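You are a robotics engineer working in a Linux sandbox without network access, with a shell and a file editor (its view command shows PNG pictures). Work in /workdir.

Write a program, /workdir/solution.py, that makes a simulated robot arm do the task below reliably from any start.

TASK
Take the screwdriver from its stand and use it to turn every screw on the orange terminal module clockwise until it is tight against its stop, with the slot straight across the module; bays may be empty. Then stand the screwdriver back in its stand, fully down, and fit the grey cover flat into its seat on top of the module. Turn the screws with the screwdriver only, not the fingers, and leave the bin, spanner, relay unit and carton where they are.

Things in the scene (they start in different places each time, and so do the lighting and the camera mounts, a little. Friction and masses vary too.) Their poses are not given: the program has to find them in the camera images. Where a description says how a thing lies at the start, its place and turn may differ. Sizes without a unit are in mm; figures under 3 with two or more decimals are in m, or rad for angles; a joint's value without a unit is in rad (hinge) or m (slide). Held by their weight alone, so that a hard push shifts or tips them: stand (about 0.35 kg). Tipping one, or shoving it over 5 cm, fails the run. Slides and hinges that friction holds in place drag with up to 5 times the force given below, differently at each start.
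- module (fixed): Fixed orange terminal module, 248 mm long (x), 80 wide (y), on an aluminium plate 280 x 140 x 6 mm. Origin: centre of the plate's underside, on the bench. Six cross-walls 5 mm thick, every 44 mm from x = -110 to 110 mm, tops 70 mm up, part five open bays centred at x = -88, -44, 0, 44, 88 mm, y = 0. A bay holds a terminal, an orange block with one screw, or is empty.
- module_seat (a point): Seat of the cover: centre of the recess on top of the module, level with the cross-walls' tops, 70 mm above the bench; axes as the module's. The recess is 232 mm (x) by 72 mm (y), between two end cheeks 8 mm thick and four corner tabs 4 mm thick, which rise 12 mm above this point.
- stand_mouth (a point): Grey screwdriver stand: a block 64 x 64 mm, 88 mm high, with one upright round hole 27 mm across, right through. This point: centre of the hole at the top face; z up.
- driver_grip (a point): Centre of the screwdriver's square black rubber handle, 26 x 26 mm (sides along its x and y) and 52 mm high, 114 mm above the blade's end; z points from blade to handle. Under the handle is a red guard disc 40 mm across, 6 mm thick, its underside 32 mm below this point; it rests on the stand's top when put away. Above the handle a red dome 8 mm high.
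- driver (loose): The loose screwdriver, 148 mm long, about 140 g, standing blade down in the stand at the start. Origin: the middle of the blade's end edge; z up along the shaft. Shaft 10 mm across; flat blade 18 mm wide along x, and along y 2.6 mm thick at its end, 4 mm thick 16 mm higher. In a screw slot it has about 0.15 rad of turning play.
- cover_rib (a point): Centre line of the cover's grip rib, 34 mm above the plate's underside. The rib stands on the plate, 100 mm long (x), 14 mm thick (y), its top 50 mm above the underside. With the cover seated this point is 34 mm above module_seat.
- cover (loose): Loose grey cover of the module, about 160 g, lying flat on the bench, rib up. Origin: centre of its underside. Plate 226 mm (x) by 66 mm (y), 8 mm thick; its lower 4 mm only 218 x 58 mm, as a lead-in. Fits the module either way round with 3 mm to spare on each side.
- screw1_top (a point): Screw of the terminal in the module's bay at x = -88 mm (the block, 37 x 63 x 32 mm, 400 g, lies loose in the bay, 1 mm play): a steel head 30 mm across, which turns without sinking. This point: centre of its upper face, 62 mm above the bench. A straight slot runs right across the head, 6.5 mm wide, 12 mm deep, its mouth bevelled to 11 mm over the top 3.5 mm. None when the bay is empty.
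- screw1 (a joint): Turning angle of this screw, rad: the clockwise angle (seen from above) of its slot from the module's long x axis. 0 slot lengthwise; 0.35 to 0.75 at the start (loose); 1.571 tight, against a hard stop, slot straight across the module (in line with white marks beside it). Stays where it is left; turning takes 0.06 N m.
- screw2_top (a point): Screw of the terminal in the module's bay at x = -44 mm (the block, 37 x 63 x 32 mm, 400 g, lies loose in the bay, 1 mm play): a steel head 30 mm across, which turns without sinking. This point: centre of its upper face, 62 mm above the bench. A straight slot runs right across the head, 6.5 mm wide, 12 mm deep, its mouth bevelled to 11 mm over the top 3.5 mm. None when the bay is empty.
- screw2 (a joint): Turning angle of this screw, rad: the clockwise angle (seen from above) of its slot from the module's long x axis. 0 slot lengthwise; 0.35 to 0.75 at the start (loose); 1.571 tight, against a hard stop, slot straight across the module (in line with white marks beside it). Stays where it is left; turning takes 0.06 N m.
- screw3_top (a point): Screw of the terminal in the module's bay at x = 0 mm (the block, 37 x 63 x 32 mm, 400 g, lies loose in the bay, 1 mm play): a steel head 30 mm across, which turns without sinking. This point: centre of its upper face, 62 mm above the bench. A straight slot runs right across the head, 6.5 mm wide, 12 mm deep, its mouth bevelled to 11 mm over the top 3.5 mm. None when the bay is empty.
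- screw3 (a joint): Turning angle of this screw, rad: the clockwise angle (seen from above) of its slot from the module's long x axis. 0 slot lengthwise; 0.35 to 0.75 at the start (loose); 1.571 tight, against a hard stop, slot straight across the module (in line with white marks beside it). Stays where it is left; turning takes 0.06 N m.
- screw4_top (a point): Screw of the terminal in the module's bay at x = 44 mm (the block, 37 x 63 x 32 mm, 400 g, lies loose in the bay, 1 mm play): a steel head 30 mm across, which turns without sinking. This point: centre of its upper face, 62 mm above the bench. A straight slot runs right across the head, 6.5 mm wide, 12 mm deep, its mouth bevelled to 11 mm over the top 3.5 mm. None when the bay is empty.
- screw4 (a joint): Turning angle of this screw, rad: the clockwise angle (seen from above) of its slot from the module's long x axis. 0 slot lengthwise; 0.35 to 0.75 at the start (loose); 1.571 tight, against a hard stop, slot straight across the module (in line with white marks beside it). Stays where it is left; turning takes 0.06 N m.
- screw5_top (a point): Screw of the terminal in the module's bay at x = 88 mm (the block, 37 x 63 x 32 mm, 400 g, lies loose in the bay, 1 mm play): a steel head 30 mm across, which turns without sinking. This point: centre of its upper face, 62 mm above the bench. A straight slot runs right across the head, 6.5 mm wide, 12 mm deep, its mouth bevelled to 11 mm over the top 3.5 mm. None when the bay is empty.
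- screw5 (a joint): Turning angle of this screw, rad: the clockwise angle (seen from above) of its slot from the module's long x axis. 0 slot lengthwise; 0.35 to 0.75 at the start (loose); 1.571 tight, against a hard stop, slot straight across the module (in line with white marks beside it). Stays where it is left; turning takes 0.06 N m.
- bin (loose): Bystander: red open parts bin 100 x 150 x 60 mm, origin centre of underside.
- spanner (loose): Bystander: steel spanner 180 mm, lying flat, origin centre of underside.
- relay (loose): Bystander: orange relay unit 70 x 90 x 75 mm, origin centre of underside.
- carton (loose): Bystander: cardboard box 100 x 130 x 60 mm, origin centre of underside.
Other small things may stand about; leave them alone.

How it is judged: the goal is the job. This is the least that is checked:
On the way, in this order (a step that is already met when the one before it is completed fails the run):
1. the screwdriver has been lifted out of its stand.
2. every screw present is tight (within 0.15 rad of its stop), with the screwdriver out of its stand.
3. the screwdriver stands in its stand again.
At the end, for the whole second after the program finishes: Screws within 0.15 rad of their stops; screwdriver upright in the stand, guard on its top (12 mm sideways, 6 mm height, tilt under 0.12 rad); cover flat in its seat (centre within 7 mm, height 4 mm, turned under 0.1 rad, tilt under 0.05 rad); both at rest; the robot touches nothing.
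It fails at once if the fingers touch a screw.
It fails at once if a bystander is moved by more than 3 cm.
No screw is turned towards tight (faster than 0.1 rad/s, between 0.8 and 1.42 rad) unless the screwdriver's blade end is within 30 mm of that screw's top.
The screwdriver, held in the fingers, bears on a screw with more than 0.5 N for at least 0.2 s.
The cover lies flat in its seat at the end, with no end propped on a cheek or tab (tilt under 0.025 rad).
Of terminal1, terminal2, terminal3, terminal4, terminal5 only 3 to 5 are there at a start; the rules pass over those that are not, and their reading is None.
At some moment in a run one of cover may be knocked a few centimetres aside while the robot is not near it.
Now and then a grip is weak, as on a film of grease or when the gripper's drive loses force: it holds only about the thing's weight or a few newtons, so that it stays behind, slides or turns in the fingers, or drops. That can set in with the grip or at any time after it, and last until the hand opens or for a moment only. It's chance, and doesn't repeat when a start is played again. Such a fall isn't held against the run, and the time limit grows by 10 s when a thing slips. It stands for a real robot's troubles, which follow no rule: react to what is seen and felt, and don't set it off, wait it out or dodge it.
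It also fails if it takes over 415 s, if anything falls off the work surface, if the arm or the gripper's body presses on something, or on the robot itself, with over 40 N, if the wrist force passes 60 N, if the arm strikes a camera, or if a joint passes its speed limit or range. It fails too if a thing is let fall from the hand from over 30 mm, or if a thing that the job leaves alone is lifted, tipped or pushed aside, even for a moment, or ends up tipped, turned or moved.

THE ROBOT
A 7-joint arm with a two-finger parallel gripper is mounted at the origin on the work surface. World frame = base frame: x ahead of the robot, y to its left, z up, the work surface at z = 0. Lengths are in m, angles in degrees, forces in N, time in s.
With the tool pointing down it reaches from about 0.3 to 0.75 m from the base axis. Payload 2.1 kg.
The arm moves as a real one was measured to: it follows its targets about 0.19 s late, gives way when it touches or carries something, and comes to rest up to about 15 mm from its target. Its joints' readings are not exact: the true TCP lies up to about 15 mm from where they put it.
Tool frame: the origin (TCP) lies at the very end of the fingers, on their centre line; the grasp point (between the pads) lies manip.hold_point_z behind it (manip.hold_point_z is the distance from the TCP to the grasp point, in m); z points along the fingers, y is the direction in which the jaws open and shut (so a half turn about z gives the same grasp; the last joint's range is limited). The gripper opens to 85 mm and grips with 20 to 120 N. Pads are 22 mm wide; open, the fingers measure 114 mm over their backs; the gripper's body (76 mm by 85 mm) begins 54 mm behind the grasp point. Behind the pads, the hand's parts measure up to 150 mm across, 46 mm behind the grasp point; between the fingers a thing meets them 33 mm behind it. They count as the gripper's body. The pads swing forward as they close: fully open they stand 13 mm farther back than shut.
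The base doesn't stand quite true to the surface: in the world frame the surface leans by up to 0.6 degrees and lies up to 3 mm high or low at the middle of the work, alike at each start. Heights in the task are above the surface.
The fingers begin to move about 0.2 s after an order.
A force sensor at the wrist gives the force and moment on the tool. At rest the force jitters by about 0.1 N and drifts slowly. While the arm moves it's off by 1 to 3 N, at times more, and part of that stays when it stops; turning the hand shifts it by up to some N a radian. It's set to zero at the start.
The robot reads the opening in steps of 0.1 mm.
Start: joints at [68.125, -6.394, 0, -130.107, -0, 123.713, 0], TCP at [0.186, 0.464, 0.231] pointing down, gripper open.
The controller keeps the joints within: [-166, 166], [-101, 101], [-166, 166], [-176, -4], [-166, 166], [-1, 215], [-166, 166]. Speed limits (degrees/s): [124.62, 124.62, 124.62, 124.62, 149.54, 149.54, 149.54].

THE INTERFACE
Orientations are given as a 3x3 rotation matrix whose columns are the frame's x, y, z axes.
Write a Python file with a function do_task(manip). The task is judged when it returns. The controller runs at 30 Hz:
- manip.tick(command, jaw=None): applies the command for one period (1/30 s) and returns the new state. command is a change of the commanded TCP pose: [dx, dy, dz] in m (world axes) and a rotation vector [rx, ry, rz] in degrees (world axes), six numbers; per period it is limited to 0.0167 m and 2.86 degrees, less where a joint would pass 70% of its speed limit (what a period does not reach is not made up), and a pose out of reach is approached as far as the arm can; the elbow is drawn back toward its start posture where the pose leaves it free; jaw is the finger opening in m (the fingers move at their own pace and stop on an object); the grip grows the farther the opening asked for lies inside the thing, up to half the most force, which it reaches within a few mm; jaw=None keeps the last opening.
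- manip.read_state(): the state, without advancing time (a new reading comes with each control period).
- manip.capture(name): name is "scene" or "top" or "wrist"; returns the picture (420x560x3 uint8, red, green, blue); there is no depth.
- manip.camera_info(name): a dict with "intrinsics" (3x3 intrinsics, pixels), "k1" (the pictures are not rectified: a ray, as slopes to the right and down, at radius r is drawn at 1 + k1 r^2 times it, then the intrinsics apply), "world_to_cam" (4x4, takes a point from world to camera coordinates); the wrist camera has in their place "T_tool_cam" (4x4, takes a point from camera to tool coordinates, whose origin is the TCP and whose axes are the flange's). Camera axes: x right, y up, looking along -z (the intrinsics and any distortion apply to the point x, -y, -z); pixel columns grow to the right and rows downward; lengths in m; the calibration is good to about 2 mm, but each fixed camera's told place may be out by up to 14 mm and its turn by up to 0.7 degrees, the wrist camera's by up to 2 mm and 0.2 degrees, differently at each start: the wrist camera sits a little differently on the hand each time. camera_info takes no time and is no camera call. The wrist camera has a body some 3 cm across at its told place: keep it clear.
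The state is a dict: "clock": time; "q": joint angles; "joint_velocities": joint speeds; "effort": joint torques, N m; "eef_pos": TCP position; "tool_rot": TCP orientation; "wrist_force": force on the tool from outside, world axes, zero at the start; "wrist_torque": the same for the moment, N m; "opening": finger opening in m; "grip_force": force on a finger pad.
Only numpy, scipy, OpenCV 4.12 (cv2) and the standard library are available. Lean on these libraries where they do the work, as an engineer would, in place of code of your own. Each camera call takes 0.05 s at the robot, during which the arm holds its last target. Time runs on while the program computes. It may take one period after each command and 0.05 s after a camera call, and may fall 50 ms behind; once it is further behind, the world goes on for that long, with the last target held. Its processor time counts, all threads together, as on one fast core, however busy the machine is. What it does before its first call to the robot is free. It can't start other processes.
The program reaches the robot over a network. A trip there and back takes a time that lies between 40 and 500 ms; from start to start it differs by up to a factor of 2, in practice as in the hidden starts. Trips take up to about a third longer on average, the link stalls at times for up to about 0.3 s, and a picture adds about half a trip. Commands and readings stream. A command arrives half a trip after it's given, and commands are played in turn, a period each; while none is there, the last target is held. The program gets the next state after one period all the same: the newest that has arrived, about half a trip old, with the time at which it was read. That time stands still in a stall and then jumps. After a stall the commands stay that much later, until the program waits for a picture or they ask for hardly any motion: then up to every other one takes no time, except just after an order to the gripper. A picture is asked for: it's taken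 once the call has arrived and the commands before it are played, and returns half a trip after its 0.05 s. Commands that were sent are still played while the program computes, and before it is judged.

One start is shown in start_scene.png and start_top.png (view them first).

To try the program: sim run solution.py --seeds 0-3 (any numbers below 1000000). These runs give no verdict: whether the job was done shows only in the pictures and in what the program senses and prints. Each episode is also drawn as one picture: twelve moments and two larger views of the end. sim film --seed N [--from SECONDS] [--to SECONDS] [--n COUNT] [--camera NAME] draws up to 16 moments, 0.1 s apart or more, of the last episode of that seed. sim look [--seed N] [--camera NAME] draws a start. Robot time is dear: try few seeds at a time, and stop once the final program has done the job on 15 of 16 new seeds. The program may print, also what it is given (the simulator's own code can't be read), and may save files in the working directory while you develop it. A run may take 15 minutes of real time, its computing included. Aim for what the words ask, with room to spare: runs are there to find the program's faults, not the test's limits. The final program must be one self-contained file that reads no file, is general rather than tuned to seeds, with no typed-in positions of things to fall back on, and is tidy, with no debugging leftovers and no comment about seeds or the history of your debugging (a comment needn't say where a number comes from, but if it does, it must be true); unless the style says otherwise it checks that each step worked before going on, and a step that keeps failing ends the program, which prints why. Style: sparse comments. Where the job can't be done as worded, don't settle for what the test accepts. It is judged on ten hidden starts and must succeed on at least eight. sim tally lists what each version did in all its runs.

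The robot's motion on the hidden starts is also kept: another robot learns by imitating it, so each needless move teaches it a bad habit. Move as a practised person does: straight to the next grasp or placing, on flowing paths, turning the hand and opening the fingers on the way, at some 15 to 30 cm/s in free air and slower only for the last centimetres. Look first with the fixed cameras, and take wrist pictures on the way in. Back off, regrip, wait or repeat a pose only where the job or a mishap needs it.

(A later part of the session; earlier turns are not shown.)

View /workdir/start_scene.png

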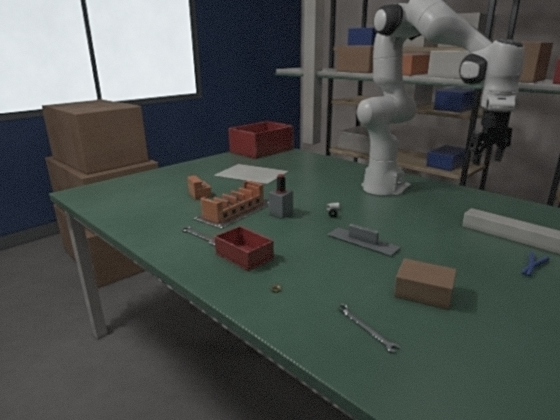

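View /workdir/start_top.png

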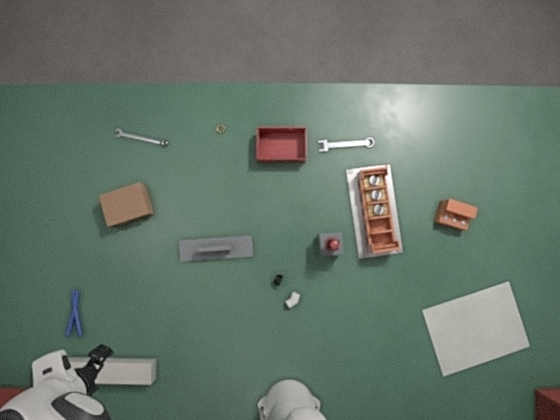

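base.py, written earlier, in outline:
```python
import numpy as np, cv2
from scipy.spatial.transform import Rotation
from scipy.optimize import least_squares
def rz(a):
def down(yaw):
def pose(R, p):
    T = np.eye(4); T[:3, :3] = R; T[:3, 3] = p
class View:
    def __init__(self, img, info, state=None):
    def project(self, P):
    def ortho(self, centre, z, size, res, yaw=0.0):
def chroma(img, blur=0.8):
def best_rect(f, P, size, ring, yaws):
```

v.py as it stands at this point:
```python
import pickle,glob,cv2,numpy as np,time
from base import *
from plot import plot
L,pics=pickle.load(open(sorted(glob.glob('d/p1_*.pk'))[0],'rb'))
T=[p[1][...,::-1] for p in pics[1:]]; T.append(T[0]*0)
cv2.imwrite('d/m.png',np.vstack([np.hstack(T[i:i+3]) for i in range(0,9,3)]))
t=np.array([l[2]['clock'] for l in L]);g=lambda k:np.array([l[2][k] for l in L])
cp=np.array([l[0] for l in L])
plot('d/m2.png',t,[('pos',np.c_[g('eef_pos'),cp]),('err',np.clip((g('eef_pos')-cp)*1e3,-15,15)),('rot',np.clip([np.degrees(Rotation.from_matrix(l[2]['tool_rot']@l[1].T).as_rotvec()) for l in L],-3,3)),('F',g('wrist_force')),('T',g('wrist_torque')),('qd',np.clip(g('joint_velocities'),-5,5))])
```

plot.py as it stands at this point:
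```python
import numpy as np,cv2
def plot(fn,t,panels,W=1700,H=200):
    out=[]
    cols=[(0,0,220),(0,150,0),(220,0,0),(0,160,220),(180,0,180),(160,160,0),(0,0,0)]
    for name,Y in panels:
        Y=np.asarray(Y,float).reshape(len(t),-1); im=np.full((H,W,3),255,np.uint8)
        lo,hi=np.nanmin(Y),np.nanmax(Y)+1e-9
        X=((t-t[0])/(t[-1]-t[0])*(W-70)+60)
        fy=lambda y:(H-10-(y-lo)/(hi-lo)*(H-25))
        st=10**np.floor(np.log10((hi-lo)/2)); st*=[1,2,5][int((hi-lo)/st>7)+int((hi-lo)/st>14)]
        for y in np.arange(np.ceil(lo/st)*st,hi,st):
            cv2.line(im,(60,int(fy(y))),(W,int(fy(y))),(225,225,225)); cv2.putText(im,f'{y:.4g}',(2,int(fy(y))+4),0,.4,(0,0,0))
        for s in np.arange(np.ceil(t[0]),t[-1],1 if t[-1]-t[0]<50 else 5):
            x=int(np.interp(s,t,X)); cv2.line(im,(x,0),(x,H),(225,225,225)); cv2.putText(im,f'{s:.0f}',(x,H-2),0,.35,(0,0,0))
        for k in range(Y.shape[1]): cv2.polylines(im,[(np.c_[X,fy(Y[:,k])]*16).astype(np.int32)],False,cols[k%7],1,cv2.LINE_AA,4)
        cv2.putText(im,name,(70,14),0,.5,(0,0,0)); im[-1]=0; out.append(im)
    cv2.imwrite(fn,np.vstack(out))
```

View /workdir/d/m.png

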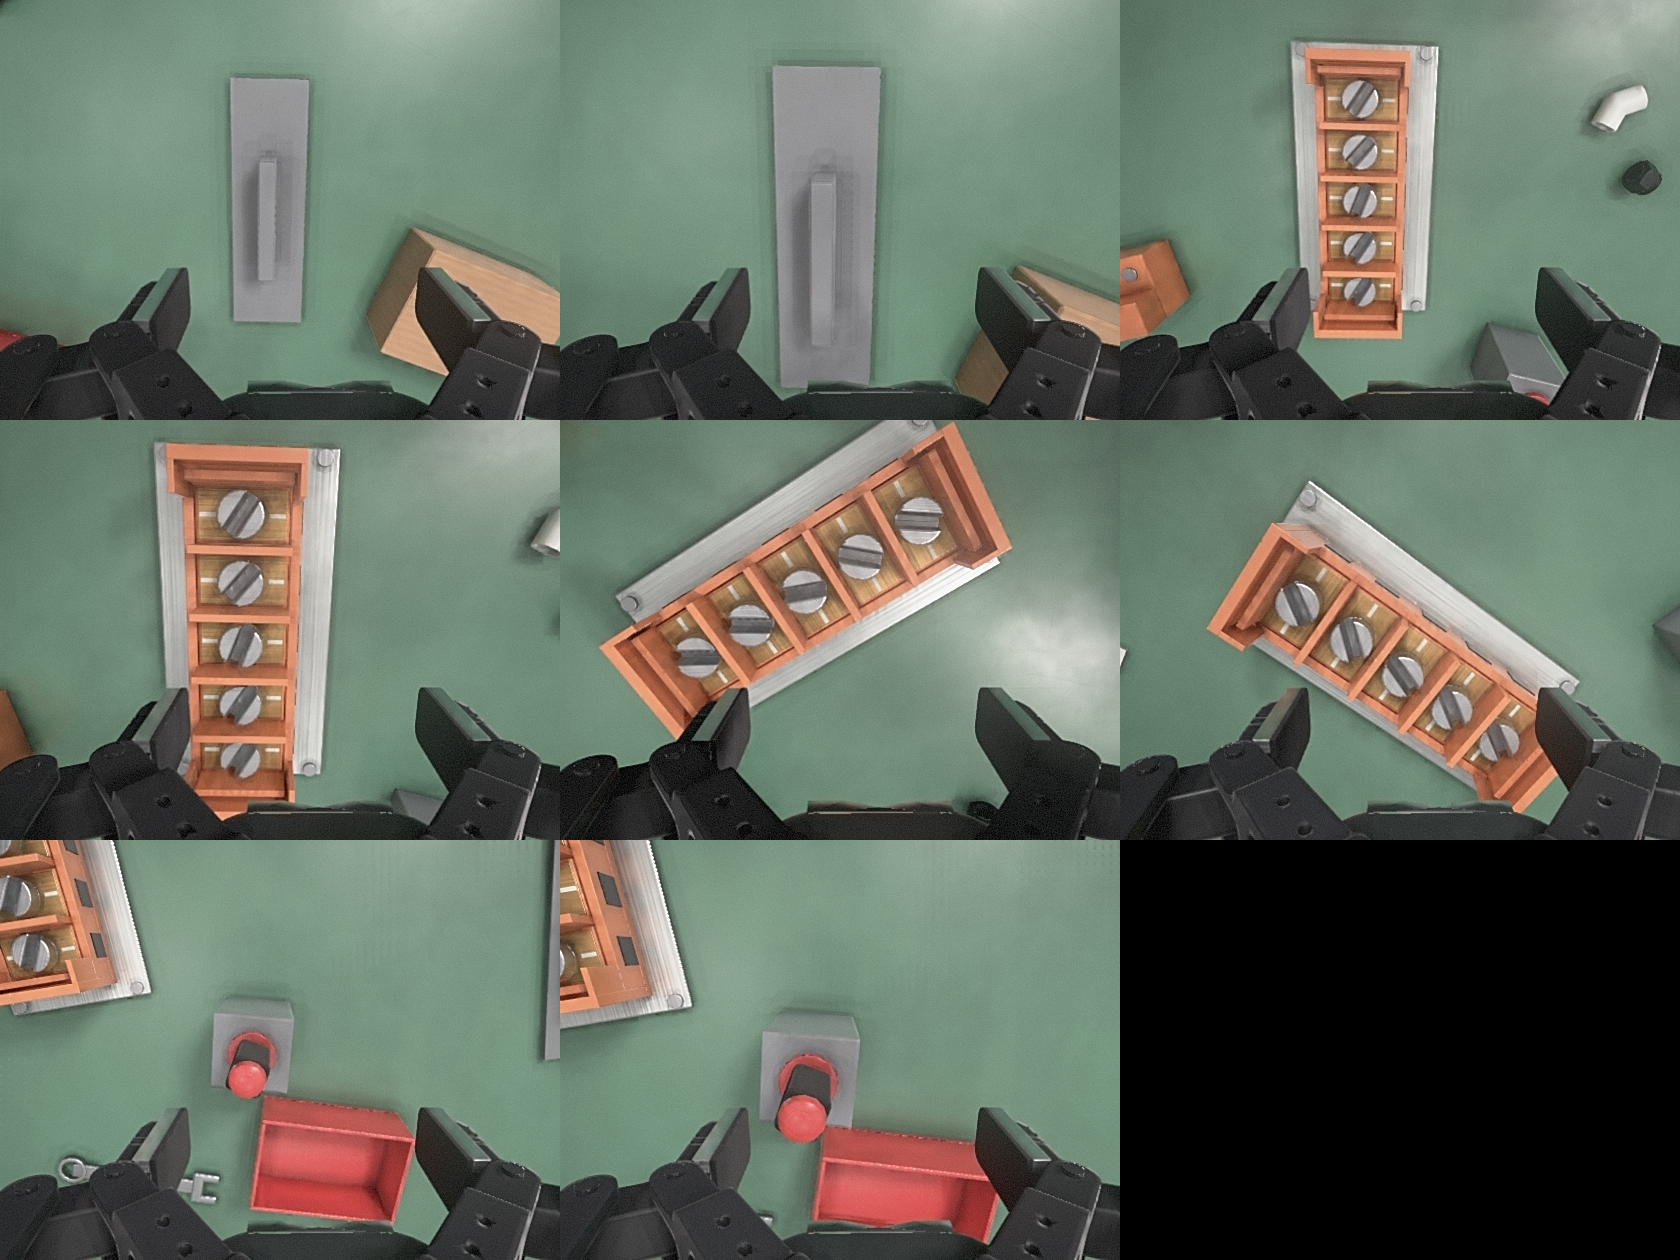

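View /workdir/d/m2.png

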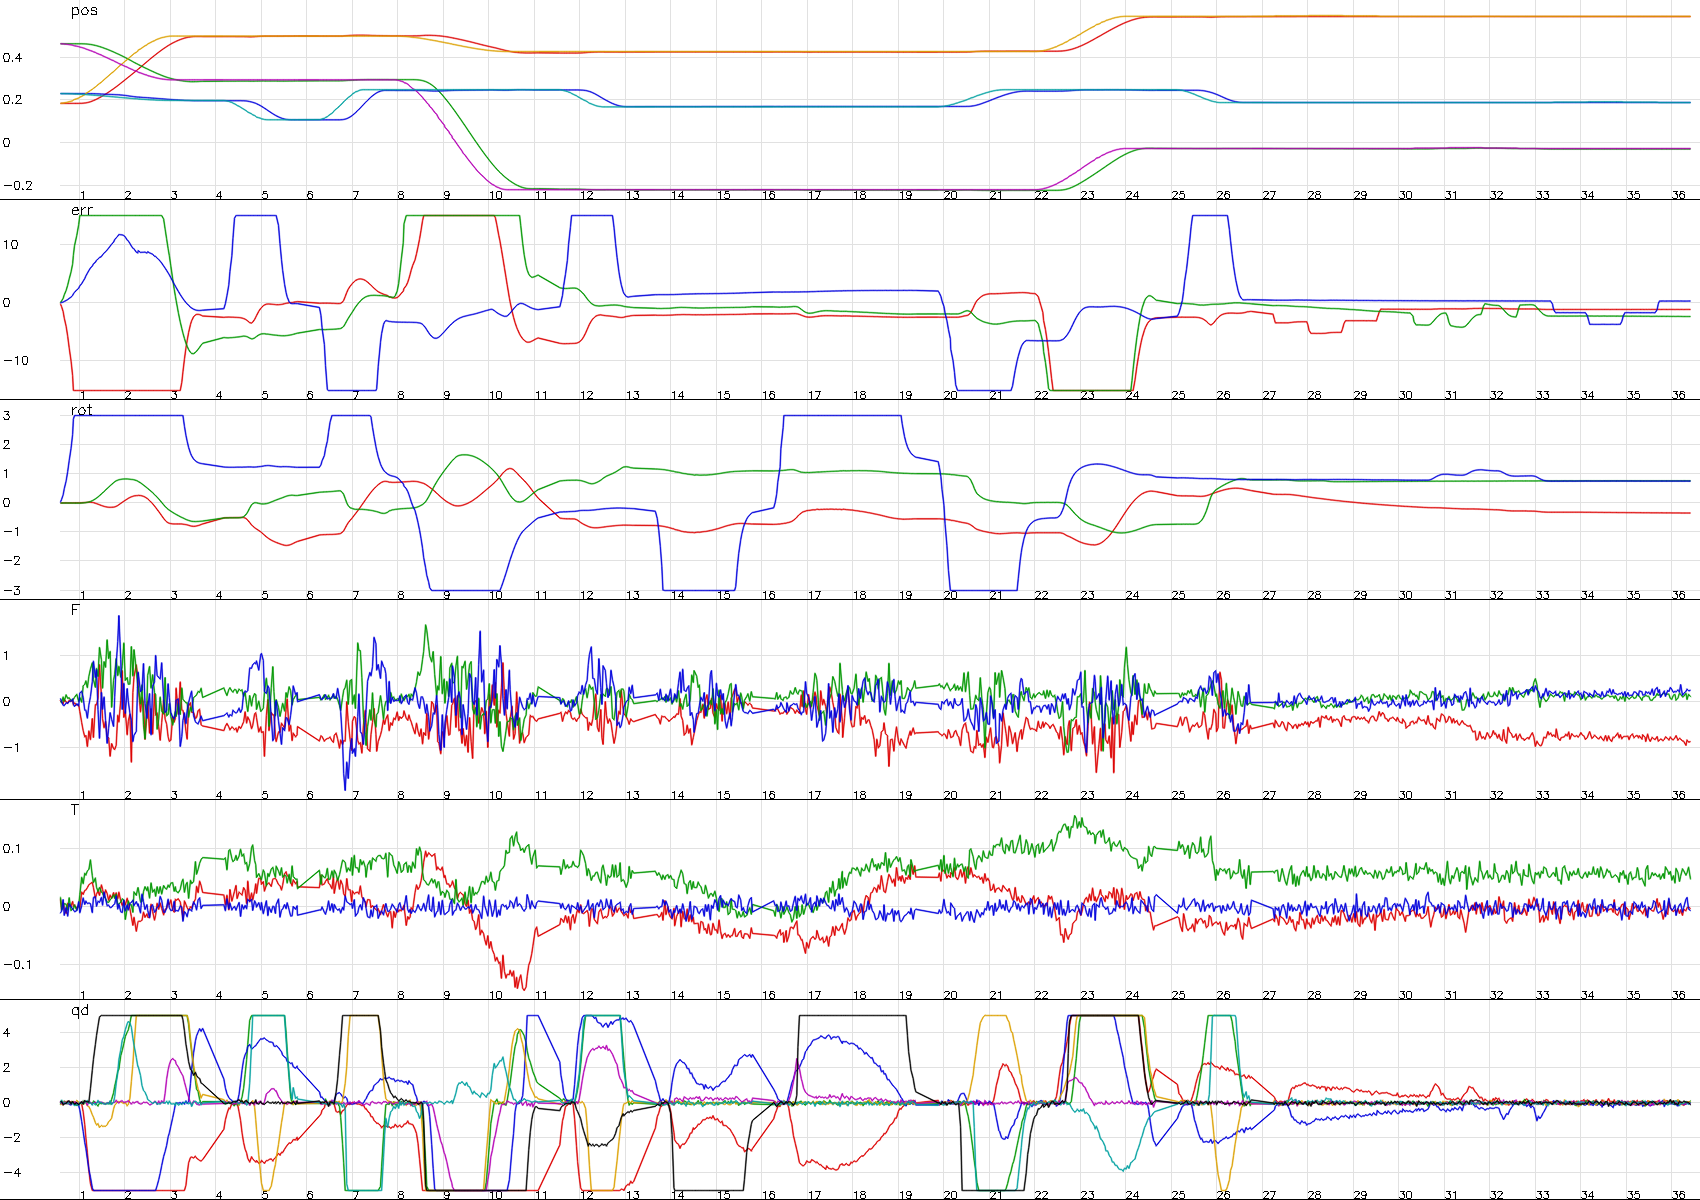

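```bash
cd /workdir; cat > v.py <<'E'
import pickle,glob,cv2,numpy as np,time
from base import *
rows=[]
for f in sorted(glob.glob('d/p1_*.pk')):
    L,pics=pickle.load(open(f,'rb'))
    im=pics[-1][1]; a,b=chroma(im,.5)
    v=View(im,pics[-1][2],pics[-1][3]); S=survey(View(*pics[0][1:3]))[2][1]; u=v.project(S).astype(int)
    def crop(im,u,r=70):
        a,b=chroma(im,.5)
        T=[im[...,::-1],np.dstack([np.clip(a*200+170,0,255)]*3).astype(np.uint8),np.dstack([np.clip(b*200+100,0,255)]*3).astype(np.uint8)]
        return np.hstack([cv2.resize(t[u[1]-r:u[1]+r,u[0]-r:u[0]+r],None,fx=4,fy=4,interpolation=cv2.INTER_CUBIC) for t in T])
    rows.append(crop(im,u-[10,10]))
rows.append(crop(pics[4][1],(270,130)))
cv2.imwrite('d/m.png',np.vstack(rows))
E
python3 v.py
```

View /workdir/d/m.png

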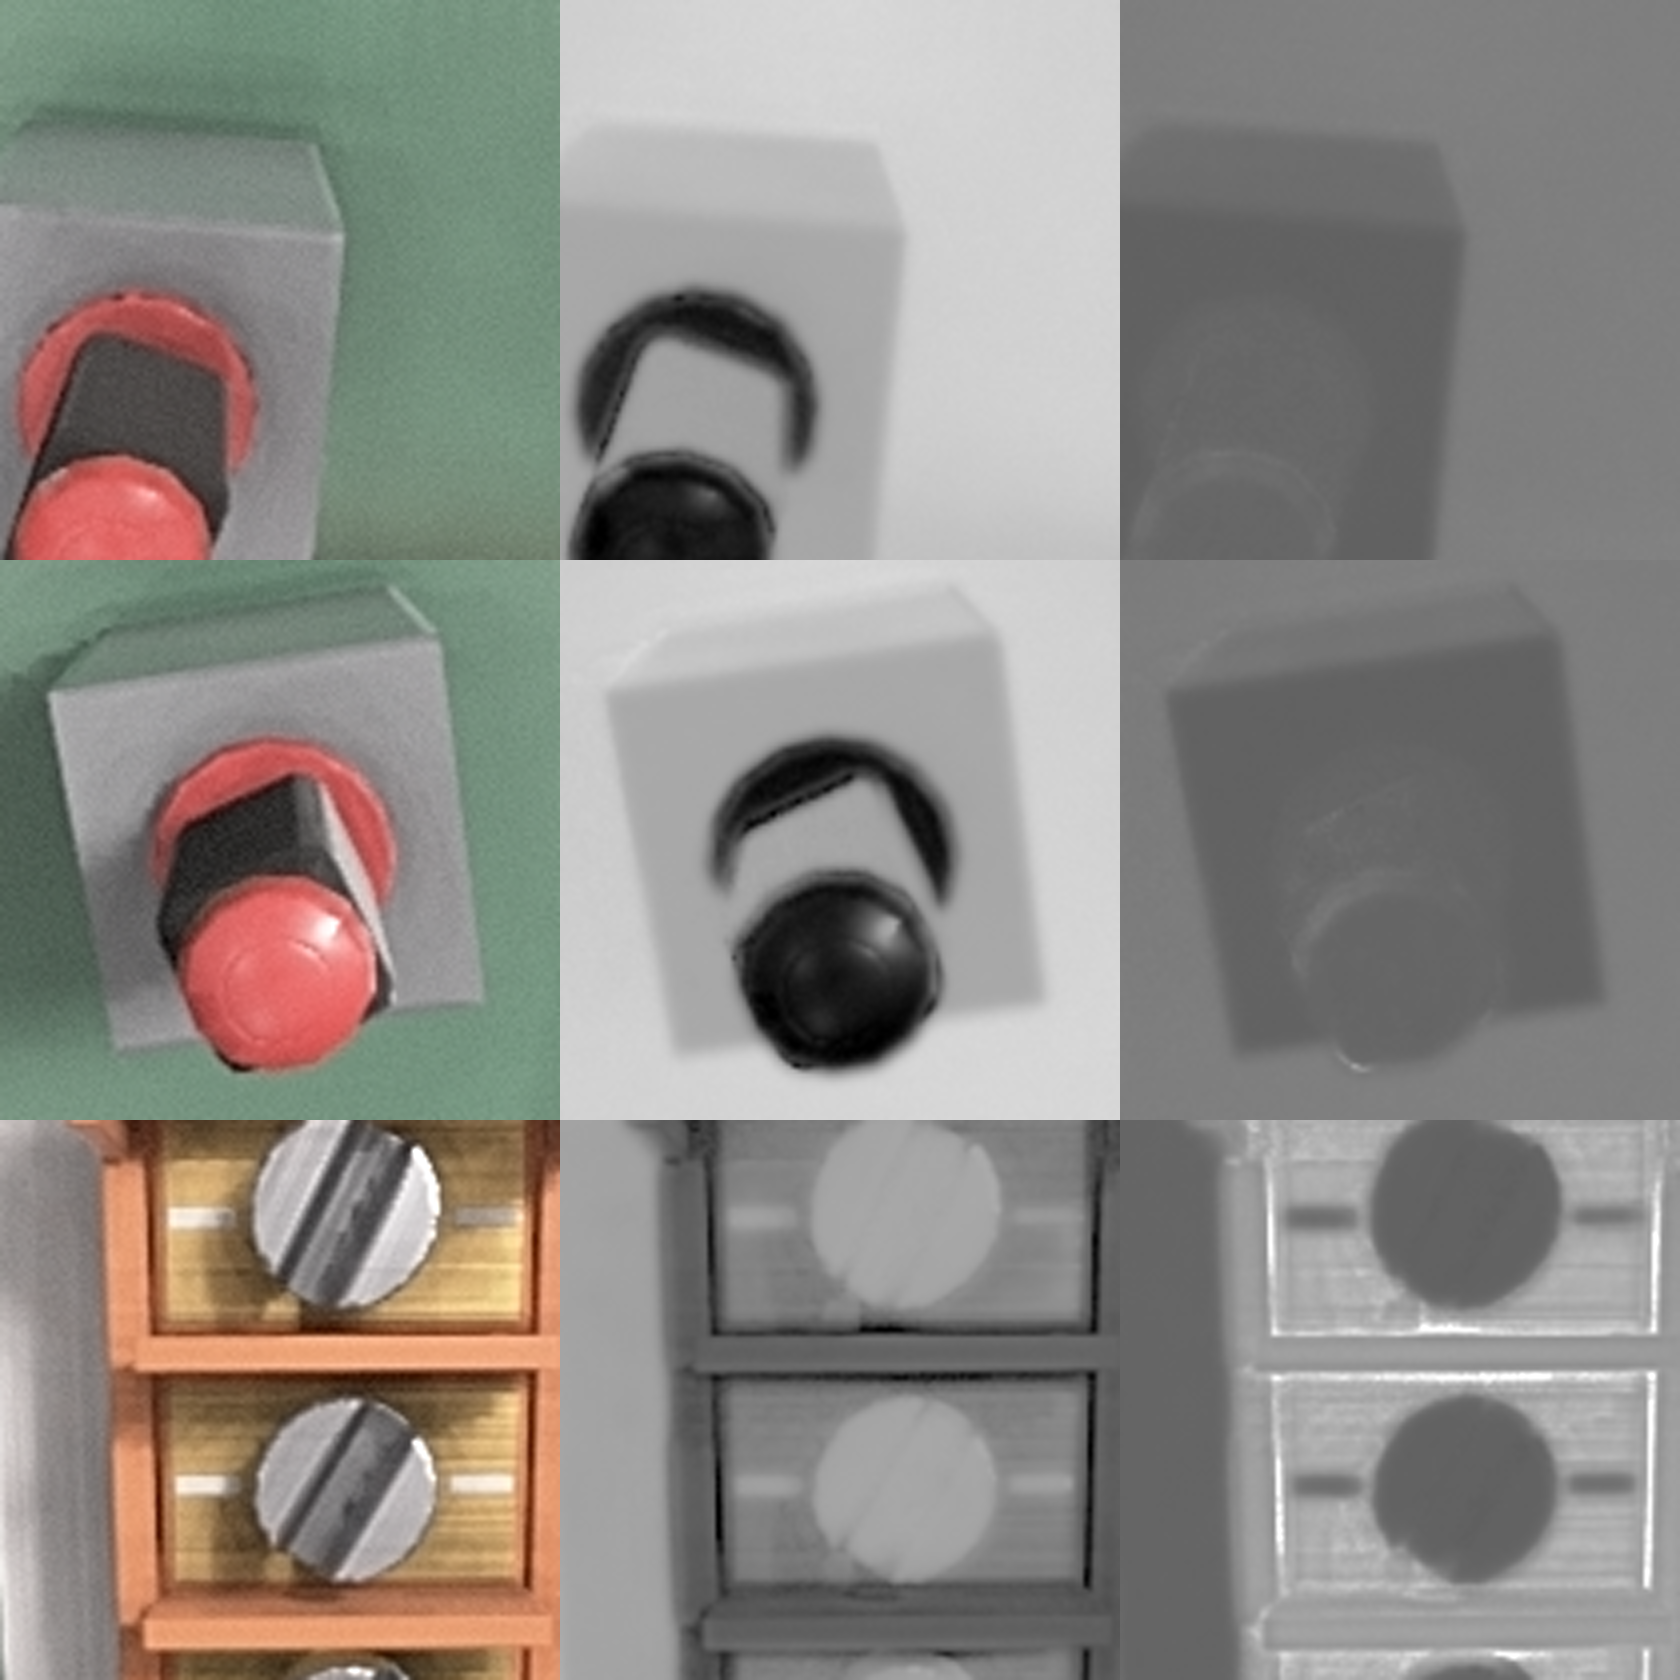

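```bash
cd /workdir; cat > kin.py <<'E'
import numpy as np
DH=[(0,.333,0),(0,0,-90),(0,.316,90),(.0825,0,90),(-.0825,.384,-90),(0,0,90),(.088,0,90)]
def frames(q):
    T=np.eye(4);F=[]
    for (a,d,al),t in zip(DH,q):
        ca,sa=np.cos(np.radians(al)),np.sin(np.radians(al));c,s=np.cos(t),np.sin(t)
        T=T@np.array([[c,-s,0,a],[s*ca,c*ca,-sa,-d*sa],[s*sa,c*sa,ca,d*ca],[0,0,0,1]]);F.append(T)
    return np.array(F)
def jac(q,p):
    F=frames(q);z=F[:,:3,2];return np.vstack([np.cross(z,p-F[:,:3,3]).T,z.T])
E
cat > v.py <<'E'
import pickle,glob,cv2,numpy as np,time
from base import *
from kin import *
from plot import plot
np.set_printoptions(precision=4,suppress=True)
L,pics=pickle.load(open(sorted(glob.glob('d/p1_*.pk'))[0],'rb'))
for l in L[::300]:
    s=l[2];X=np.linalg.inv(frames(np.radians(s['q']))[-1])@pose(s['tool_rot'],s['eef_pos']);print(X[:3].ravel())
t=np.array([l[2]['clock'] for l in L]);g=lambda k:np.array([l[2][k] for l in L])
Q=np.radians(g('q'));q0=np.radians([68.125,-6.394,0,-130.107,0,123.713,0])
def simq(k):
    q=q0.copy();out=[]
    for p,R,s in L:
        for it in range(2):
            T=frames(q)[-1]@X;J=jac(q,T[:3,3]);Jp=np.linalg.pinv(J)
            q=q+Jp@np.r_[p-T[:3,3],Rotation.from_matrix(R@T[:3,:3].T).as_rotvec()]+(it==0)*k*(np.eye(7)-Jp@J)@(q0-q)
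        out.append(q)
    return np.array(out)
best=None
for k in (0.005,.01,.015,.02,.03,.05,.1):
    C=simq(k);e=np.abs(Q[12:]-C[:-12])[:,[0,2]].mean();print(k,np.degrees(e))
    if best is None or e<best[0]:best=(e,C)
C=best[1];n=12
plot('d/m2.png',t[n:],[('q1,q3',np.degrees(np.c_[Q[n:,[0,2]],C[:-n,[0,2]]]))]+[(f'e{j+1}, qd',np.c_[np.clip(np.degrees(Q[n:,j]-C[:-n,j]),-2,2),np.clip(g('joint_velocities')[n:,j]/5,-1,1)]) for j in range(7)],H=170)
E
python3 v.py
```

View /workdir/d/m2.png

```text
[ 1.     -0.      0.     -0.      0.      1.     -0.     -0.     -0.
  0.      1.      0.2804]
[ 1.      0.      0.      0.     -0.      1.     -0.     -0.     -0.
  0.      1.      0.2804]
[ 1.      0.      0.      0.     -0.      1.     -0.     -0.     -0.
  0.      1.      0.2804]
[ 1.     -0.     -0.      0.      0.      1.     -0.     -0.     -0.
  0.      1.      0.2804]
0.005 33.27856599395256
0.01 32.11753602743078
0.015 31.649539930755644
0.02 31.408785570615198
0.03 31.173262583039037
0.05 30.99843954149221
0.1 30.882310500814935
```

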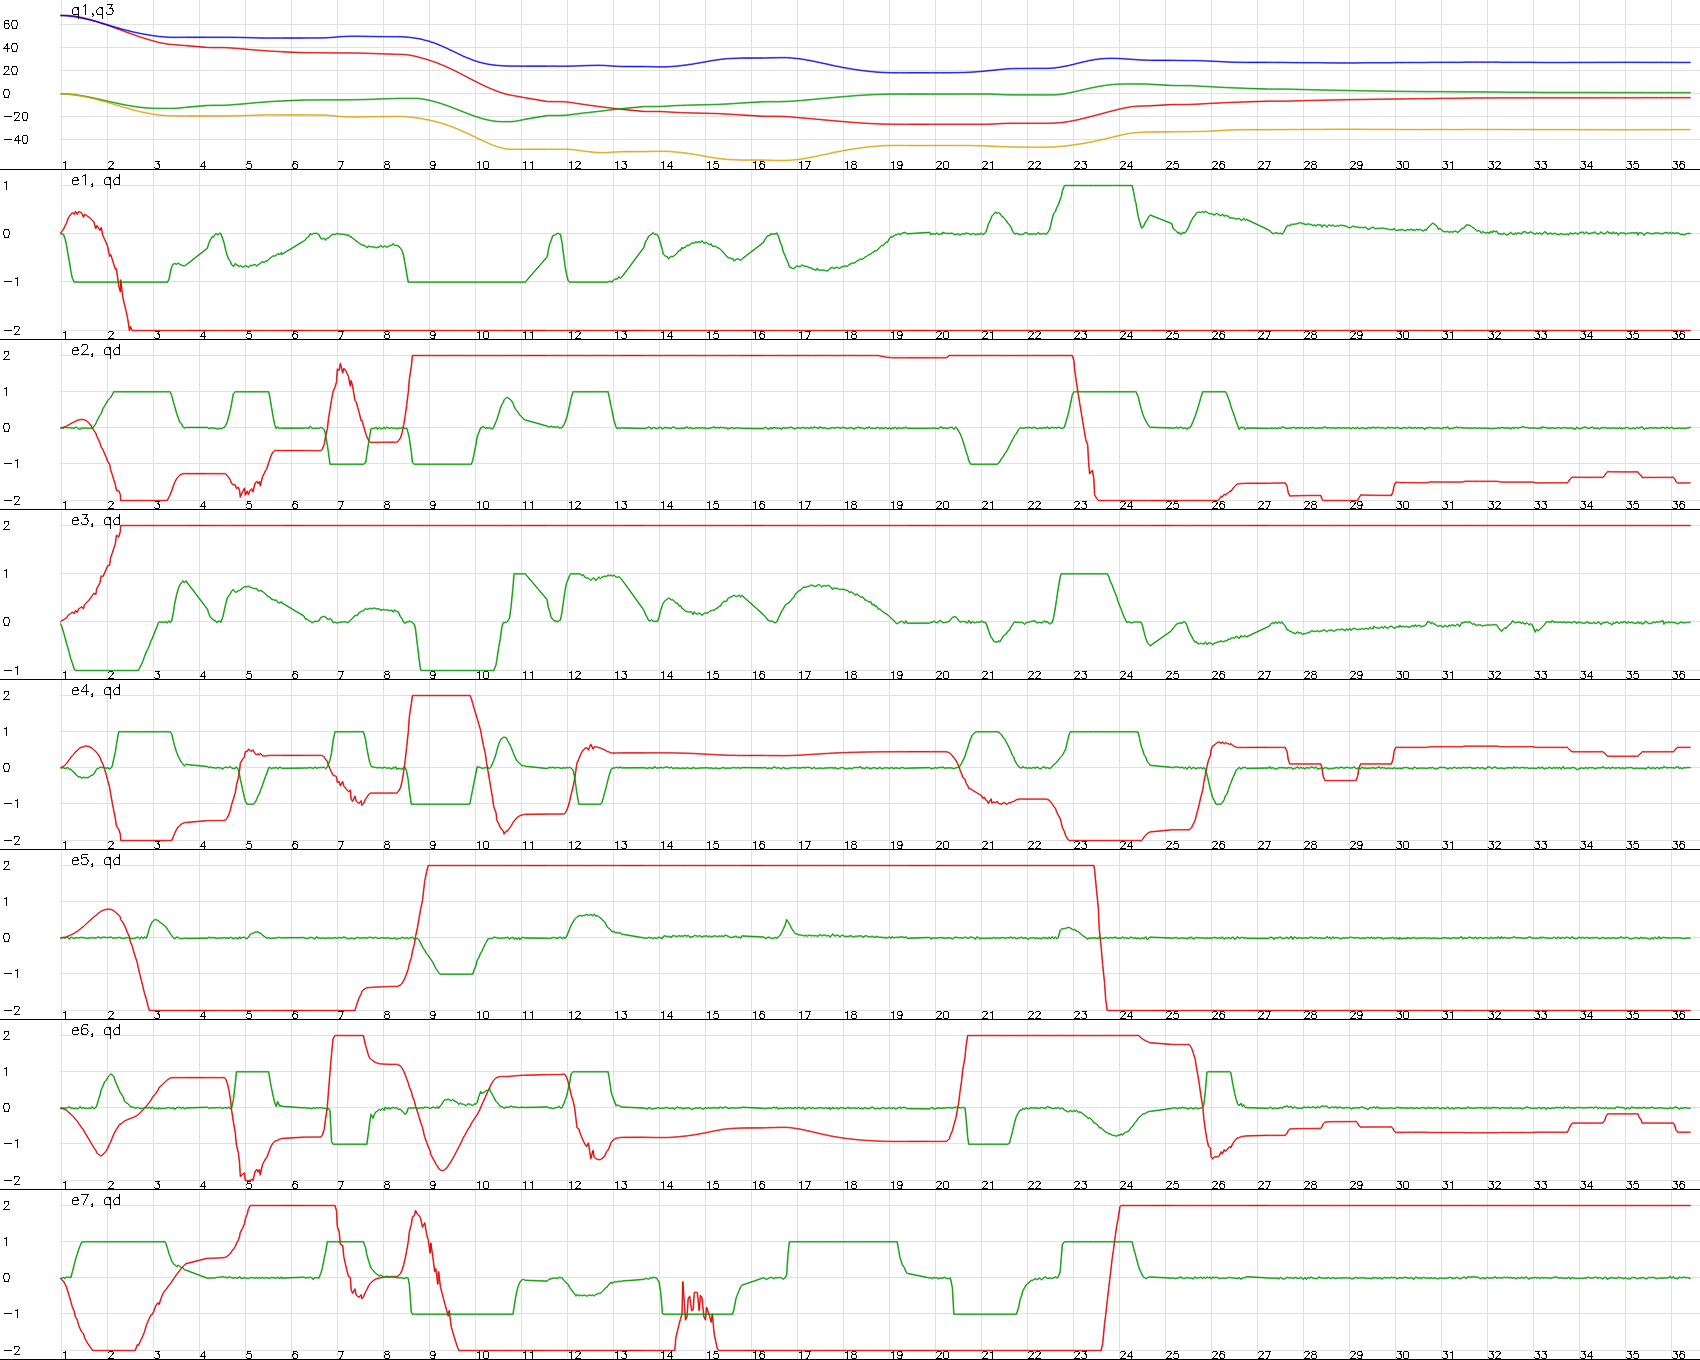

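```bash
cd /workdir; cat > fit.py <<'E'
from base import *
from itertools import product
def apply(T, P):
    return np.asarray(P) @ T[:3, :3].T + T[:3, 3]
def box(x, y, z0, z1, cx=0):
    return np.array(list(product((cx - x / 2, cx + x / 2), (-y / 2, y / 2), (z0, z1)))) / 1000
def disc(d, *zs, cx=0):
    a = np.linspace(0, 2 * np.pi, 32, endpoint=False)
    return np.vstack([np.c_[cx + d / 2 * np.cos(a), d / 2 * np.sin(a), z + 0 * a] for z in zs]) / 1000
RED,GREY,STEEL=(1,-1,0),(.5,-1,.5),(0,-1,1)
def sample(img, uv):
    return cv2.remap(img, uv.astype(np.float32), None, cv2.INTER_LINEAR, borderValue=np.nan)
def outline(view, T, solids, hide=()):
    hulls = [cv2.convexHull(view.project(apply(T, s)).astype(np.float32), returnPoints=False)[:, 0] for s in solids]
    polys=[view.project(apply(T, s[h])).astype(np.float32) for s,h in zip(solids,hulls)]+[cv2.convexHull(view.project(apply(T,s)).astype(np.float32))[:,0] for s in hide]
    pts, nrm = [], []
    for i, (s, h) in enumerate(zip(solids, hulls)):
        a, u = s[h], polys[i]
        d = np.roll(u, -1, 0) - u
        ln = np.linalg.norm(d, axis=1); cum = np.r_[0, np.cumsum(ln)]
        t = np.linspace(0, cum[-1], int(np.clip(cum[-1] / 4, 16, 200)), endpoint=False) + 1e-3
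        k = np.searchsorted(cum, t) - 1
        P = a[k] + (np.roll(a, -1, 0) - a)[k] * ((t - cum[k]) / ln[k])[:, None]
        n = d[k, ::-1] * [1, -1] / ln[k, None]
        uv = view.project(apply(T, P))
        ok = np.array([all(cv2.pointPolygonTest(p, tuple(w), True) < -1.5 for j, p in enumerate(polys) if j != i) for w in uv+2*n])
        pts.append(P[ok]); nrm.append(n[ok])
    return np.vstack(pts), np.vstack(nrm)
def fit(view, T0, model, sigma, reaches=(10, 5, 3), dbg=None):
    img = cv2.GaussianBlur(view.img.astype(np.float32), (0, 0), .8)
    sigma = np.array(sigma, float)
    def place(x):
        x = x * sigma
        return pose(Rotation.from_rotvec(x[3:]).as_matrix() @ T0[:3, :3], T0[:3, 3] + x[:3])
    x = np.zeros(6); chans=[img @ np.float32(m[0]) for m in model]
    for reach in reaches:
        T = place(x); found = []; total = 0
        for ch, (_, least, solids, hide) in zip(chans, model):
            P, n = outline(view, T, solids, hide)
            if not len(P): continue
            uv = view.project(apply(T, P)); s = np.arange(-reach - 2, reach + 2.1, .5)
            prof = sample(ch, uv[:, None] + n[:, None] * s[:, None])
            g = prof[:, :-6] - prof[:, 6:]; seen = np.isfinite(g).all(1); g = np.nan_to_num(g)
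            k = g.argmax(1); i = np.arange(len(k)); kk = np.clip(k, 1, g.shape[1] - 2)
            a, b, c = g[i, kk - 1], g[i, kk], g[i, kk + 1]
            off = s[kk + 3] + .25 * (a - c) / np.minimum(a - 2 * b + c, -1e-6)
            ok = seen & (k == kk) & (b > least); total += seen.sum()
            found.append((P[ok], n[ok], (uv + n * off[:, None])[ok]))
        P, n, hit = map(np.vstack, zip(*found))
        miss = lambda x: ((view.project(apply(place(x), P)) - hit) * n).sum(1)
        x = least_squares(lambda x: np.r_[miss(x), 2*x], x, loss="cauchy", f_scale=max(.6,reach / 5), max_nfev=12).x
    r=miss(x)
    if dbg is not None:
        for h,e in zip(hit,r): cv2.circle(dbg,tuple(((h+.5)*2*16-8).astype(int)),16,(0,255,255) if abs(e)<1.2 else (255,0,255),-1,cv2.LINE_AA,4)
    return place(x), (abs(r) < 1.2).sum() / max(total, 1), np.median(abs(r))
BAYS=np.arange(-88,89,44)
HANDLE=np.array([[x,y,z] for a,b in ((13,11),(11,13)) for x in (a,-a) for y in (b,-b) for z in (88,140)])/1000
GUARD=disc(40,82,88); DOME=np.vstack([disc(26,140,143),disc(20,147)])
def module(H=50,W=26): return [(RED,20,[box(248,80,6,H),box(W,80,6,82,124-W/2),box(W,80,6,82,W/2-124)],[box(225,76,6,70)]),(GREY,6,[box(280,140,0,6)],[box(248,80,6,82)])]
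COVER=[(GREY,6,[box(226,66,4,8)],[box(100,14,8,50)])]
STAND=[(GREY,6,[box(64,64,0,0)],[disc(44,0,6),disc(40,6,66)])]
DRIVER=[(RED,25,[GUARD],[HANDLE,DOME]),(RED,25,[DOME],[]),((-1,1,0),25,[HANDLE],[DOME])]
E
cat > v.py <<'E'
import pickle,glob,time
from fit import *
np.set_printoptions(precision=1,suppress=True)
def show(n,r): print(n,r[0][:3,3]*1000,np.degrees(Rotation.from_matrix(r[0][:3,:3]).as_rotvec()),'%.2f %.2f'%r[1:])
for f in sorted(glob.glob('d/p1_*.pk'))[::-1]:
    L,pics=pickle.load(open(f,'rb'))
    top=View(*pics[0][1:3]);M,C,S=survey(top);out=[]
    def D(v): out.append(cv2.resize(v.img[...,::-1],None,fx=2,fy=2,interpolation=cv2.INTER_CUBIC)); return out[-1]
    d=D(top);fl=[.02,.02,.001,1e-4,1e-4,.1]
    m=fit(top,pose(rz(M[2]),M[1]*[1,1,0]),module(),fl,(4,3),d);show('topM',m)
    c=fit(top,pose(rz(C[2]),C[1]*[1,1,0]),COVER,fl,(4,3),d);show('topC',c)
    sg=[.02,.02,.01,.01,.01,.1];m=m[0];c=c[0]
    for i in (1,2):
        v=View(*pics[i][1:]);r=fit(v,c,COVER,sg,(30,15,6,3),D(v));show('C',r);c=r[0]
    for i in (3,4,5,6):
        t=time.time();v=View(*pics[i][1:]);r=fit(v,m,module(),sg,(30,15,6,3),D(v));show('M',r);m=r[0]
        r=fit(v,m,[(STEEL,15,[disc(30,62,cx=x) for x in BAYS],[])],sg,(4,3),out[-1]);show('  scr',r)
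    s=pose(rz(0),[*S[1][:2],.088])
    for i in (7,8):
        v=View(*pics[i][1:]);r=fit(v,s,STAND,[.02,.02,.01,1e-4,1e-4,.3],(30,20,10,6,3),D(v));show('S',r);s=r[0]
        r=fit(v,s@pose(np.eye(3),[0,0,-.082]),DRIVER,[.005,.005,.002,1e-4,1e-4,.5],(10,8,6,4,3),out[-1]);show('  D',r)
    cv2.imwrite('d/m.png',np.vstack([np.hstack([o[:760,200:900] for o in out[i:i+3]]) for i in (0,3,6)]))
E
python3 v.py
```

View /workdir/d/m.png

```text
topM [548.4 202.3   0. ] [  0.    0.  -11.7] 0.86 0.58
topC [ 590.7 -276.1    0. ] [ -0.   -0.  -20.7] 0.93 0.36
C [ 591.7 -292.     6.3] [ -0.1   0.  -20.7] 0.98 0.14
C [ 590.4 -290.8    5. ] [ -1.8  -0.4 -20.3] 0.94 0.10
M [555.7 189.5   6.1] [ -0.8  -1.5 -11.4] 0.92 0.19
  scr [555.2 189.4   5.9] [ -0.8  -1.5 -11.3] 0.57 0.34
M [547.6 192.6   5.1] [ -0.5  -1.6 -11.2] 0.73 0.15
  scr [554.  191.7   4.6] [ -0.4  -2.9 -11.1] 0.35 0.43
M [552.  194.9   6.5] [  1.1  -1.9 -11.2] 0.52 0.16
  scr [551.9 193.9   5.5] [  1.1  -1.9 -11.2] 0.42 0.23
M [553.  188.2   6.3] [ -1.9  -1.4 -11.2] 0.58 0.49
  scr [552.8 188.8   5.9] [ -1.9  -1.3 -11.3] 0.45 0.29
S [584.7  31.6  -0.1] [ 0.  -0.   7.8] 0.53 0.30
  D [573.   25.4 -82.1] [0.  0.  9.8] 0.25 1.12
S [603.   22.4 -64.7] [ 0.  -0.  11.2] 0.33 0.99
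  D [ 603.9   21.2 -146.6] [ 0.  -0.  49.6] 0.12 0.97
topM [ 431.5 -220.1    0. ] [ 0.   0.  10.4] 0.77 0.33
topC [501.9 295.2   0. ] [ 0.  -0.   9.2] 0.96 0.30
C [531.3 274.    8.4] [-0.1 -0.6  9.2] 0.99 0.13
C [528.6 275.6   6.7] [-0.1 -1.4  9.5] 0.91 0.09
M [ 448.4 -235.    -0. ] [-2.1 -4.6 10.8] 0.36 0.18
  scr [ 448.4 -235.    -0. ] [-2.1 -4.6 10.8] 0.00 nan
M [ 466.3 -242.4  -42.8] [ 6.8  0.  10.3] 0.62 0.17
  scr [ 466.3 -242.3  -41.4] [ 6.8  0.1 11.5] 0.08 0.93
M [ 553.5 -212.1 -147.2] [-7.2  1.2 10.1] 0.37 0.30
  scr [ 553.  -215.1 -146.7] [-7.2  1.4  8.3] 0.09 0.70
M [ 553.6 -273.5 -583.9] [-7.2  1.2 10. ] 0.29 0.10
  scr [ 553.6 -273.5 -583.9] [-7.2  1.2 10. ] 0.00 nan
S [652.4 -53.3   9.4] [-0.  -0.  -3.7] 0.45 0.37
  D [641.7 -56.3 -72.5] [ 0.   0.  -9.6] 0.24 1.12
S [674.6 -67.  -66.5] [ -0.    0.  -24.2] 0.28 1.02
  D [ 680.3  -73.6 -148.4] [ -0.    0.  -73.6] 0.13 0.38
numpy/_core/fromnumeric.py:3860: RuntimeWarning: Mean of empty slice.
  return _methods._mean(a, axis=axis, dtype=dtype,
numpy/_core/_methods.py:144: RuntimeWarning: invalid value encountered in scalar divide
  ret = ret.dtype.type(ret / rcount)
```

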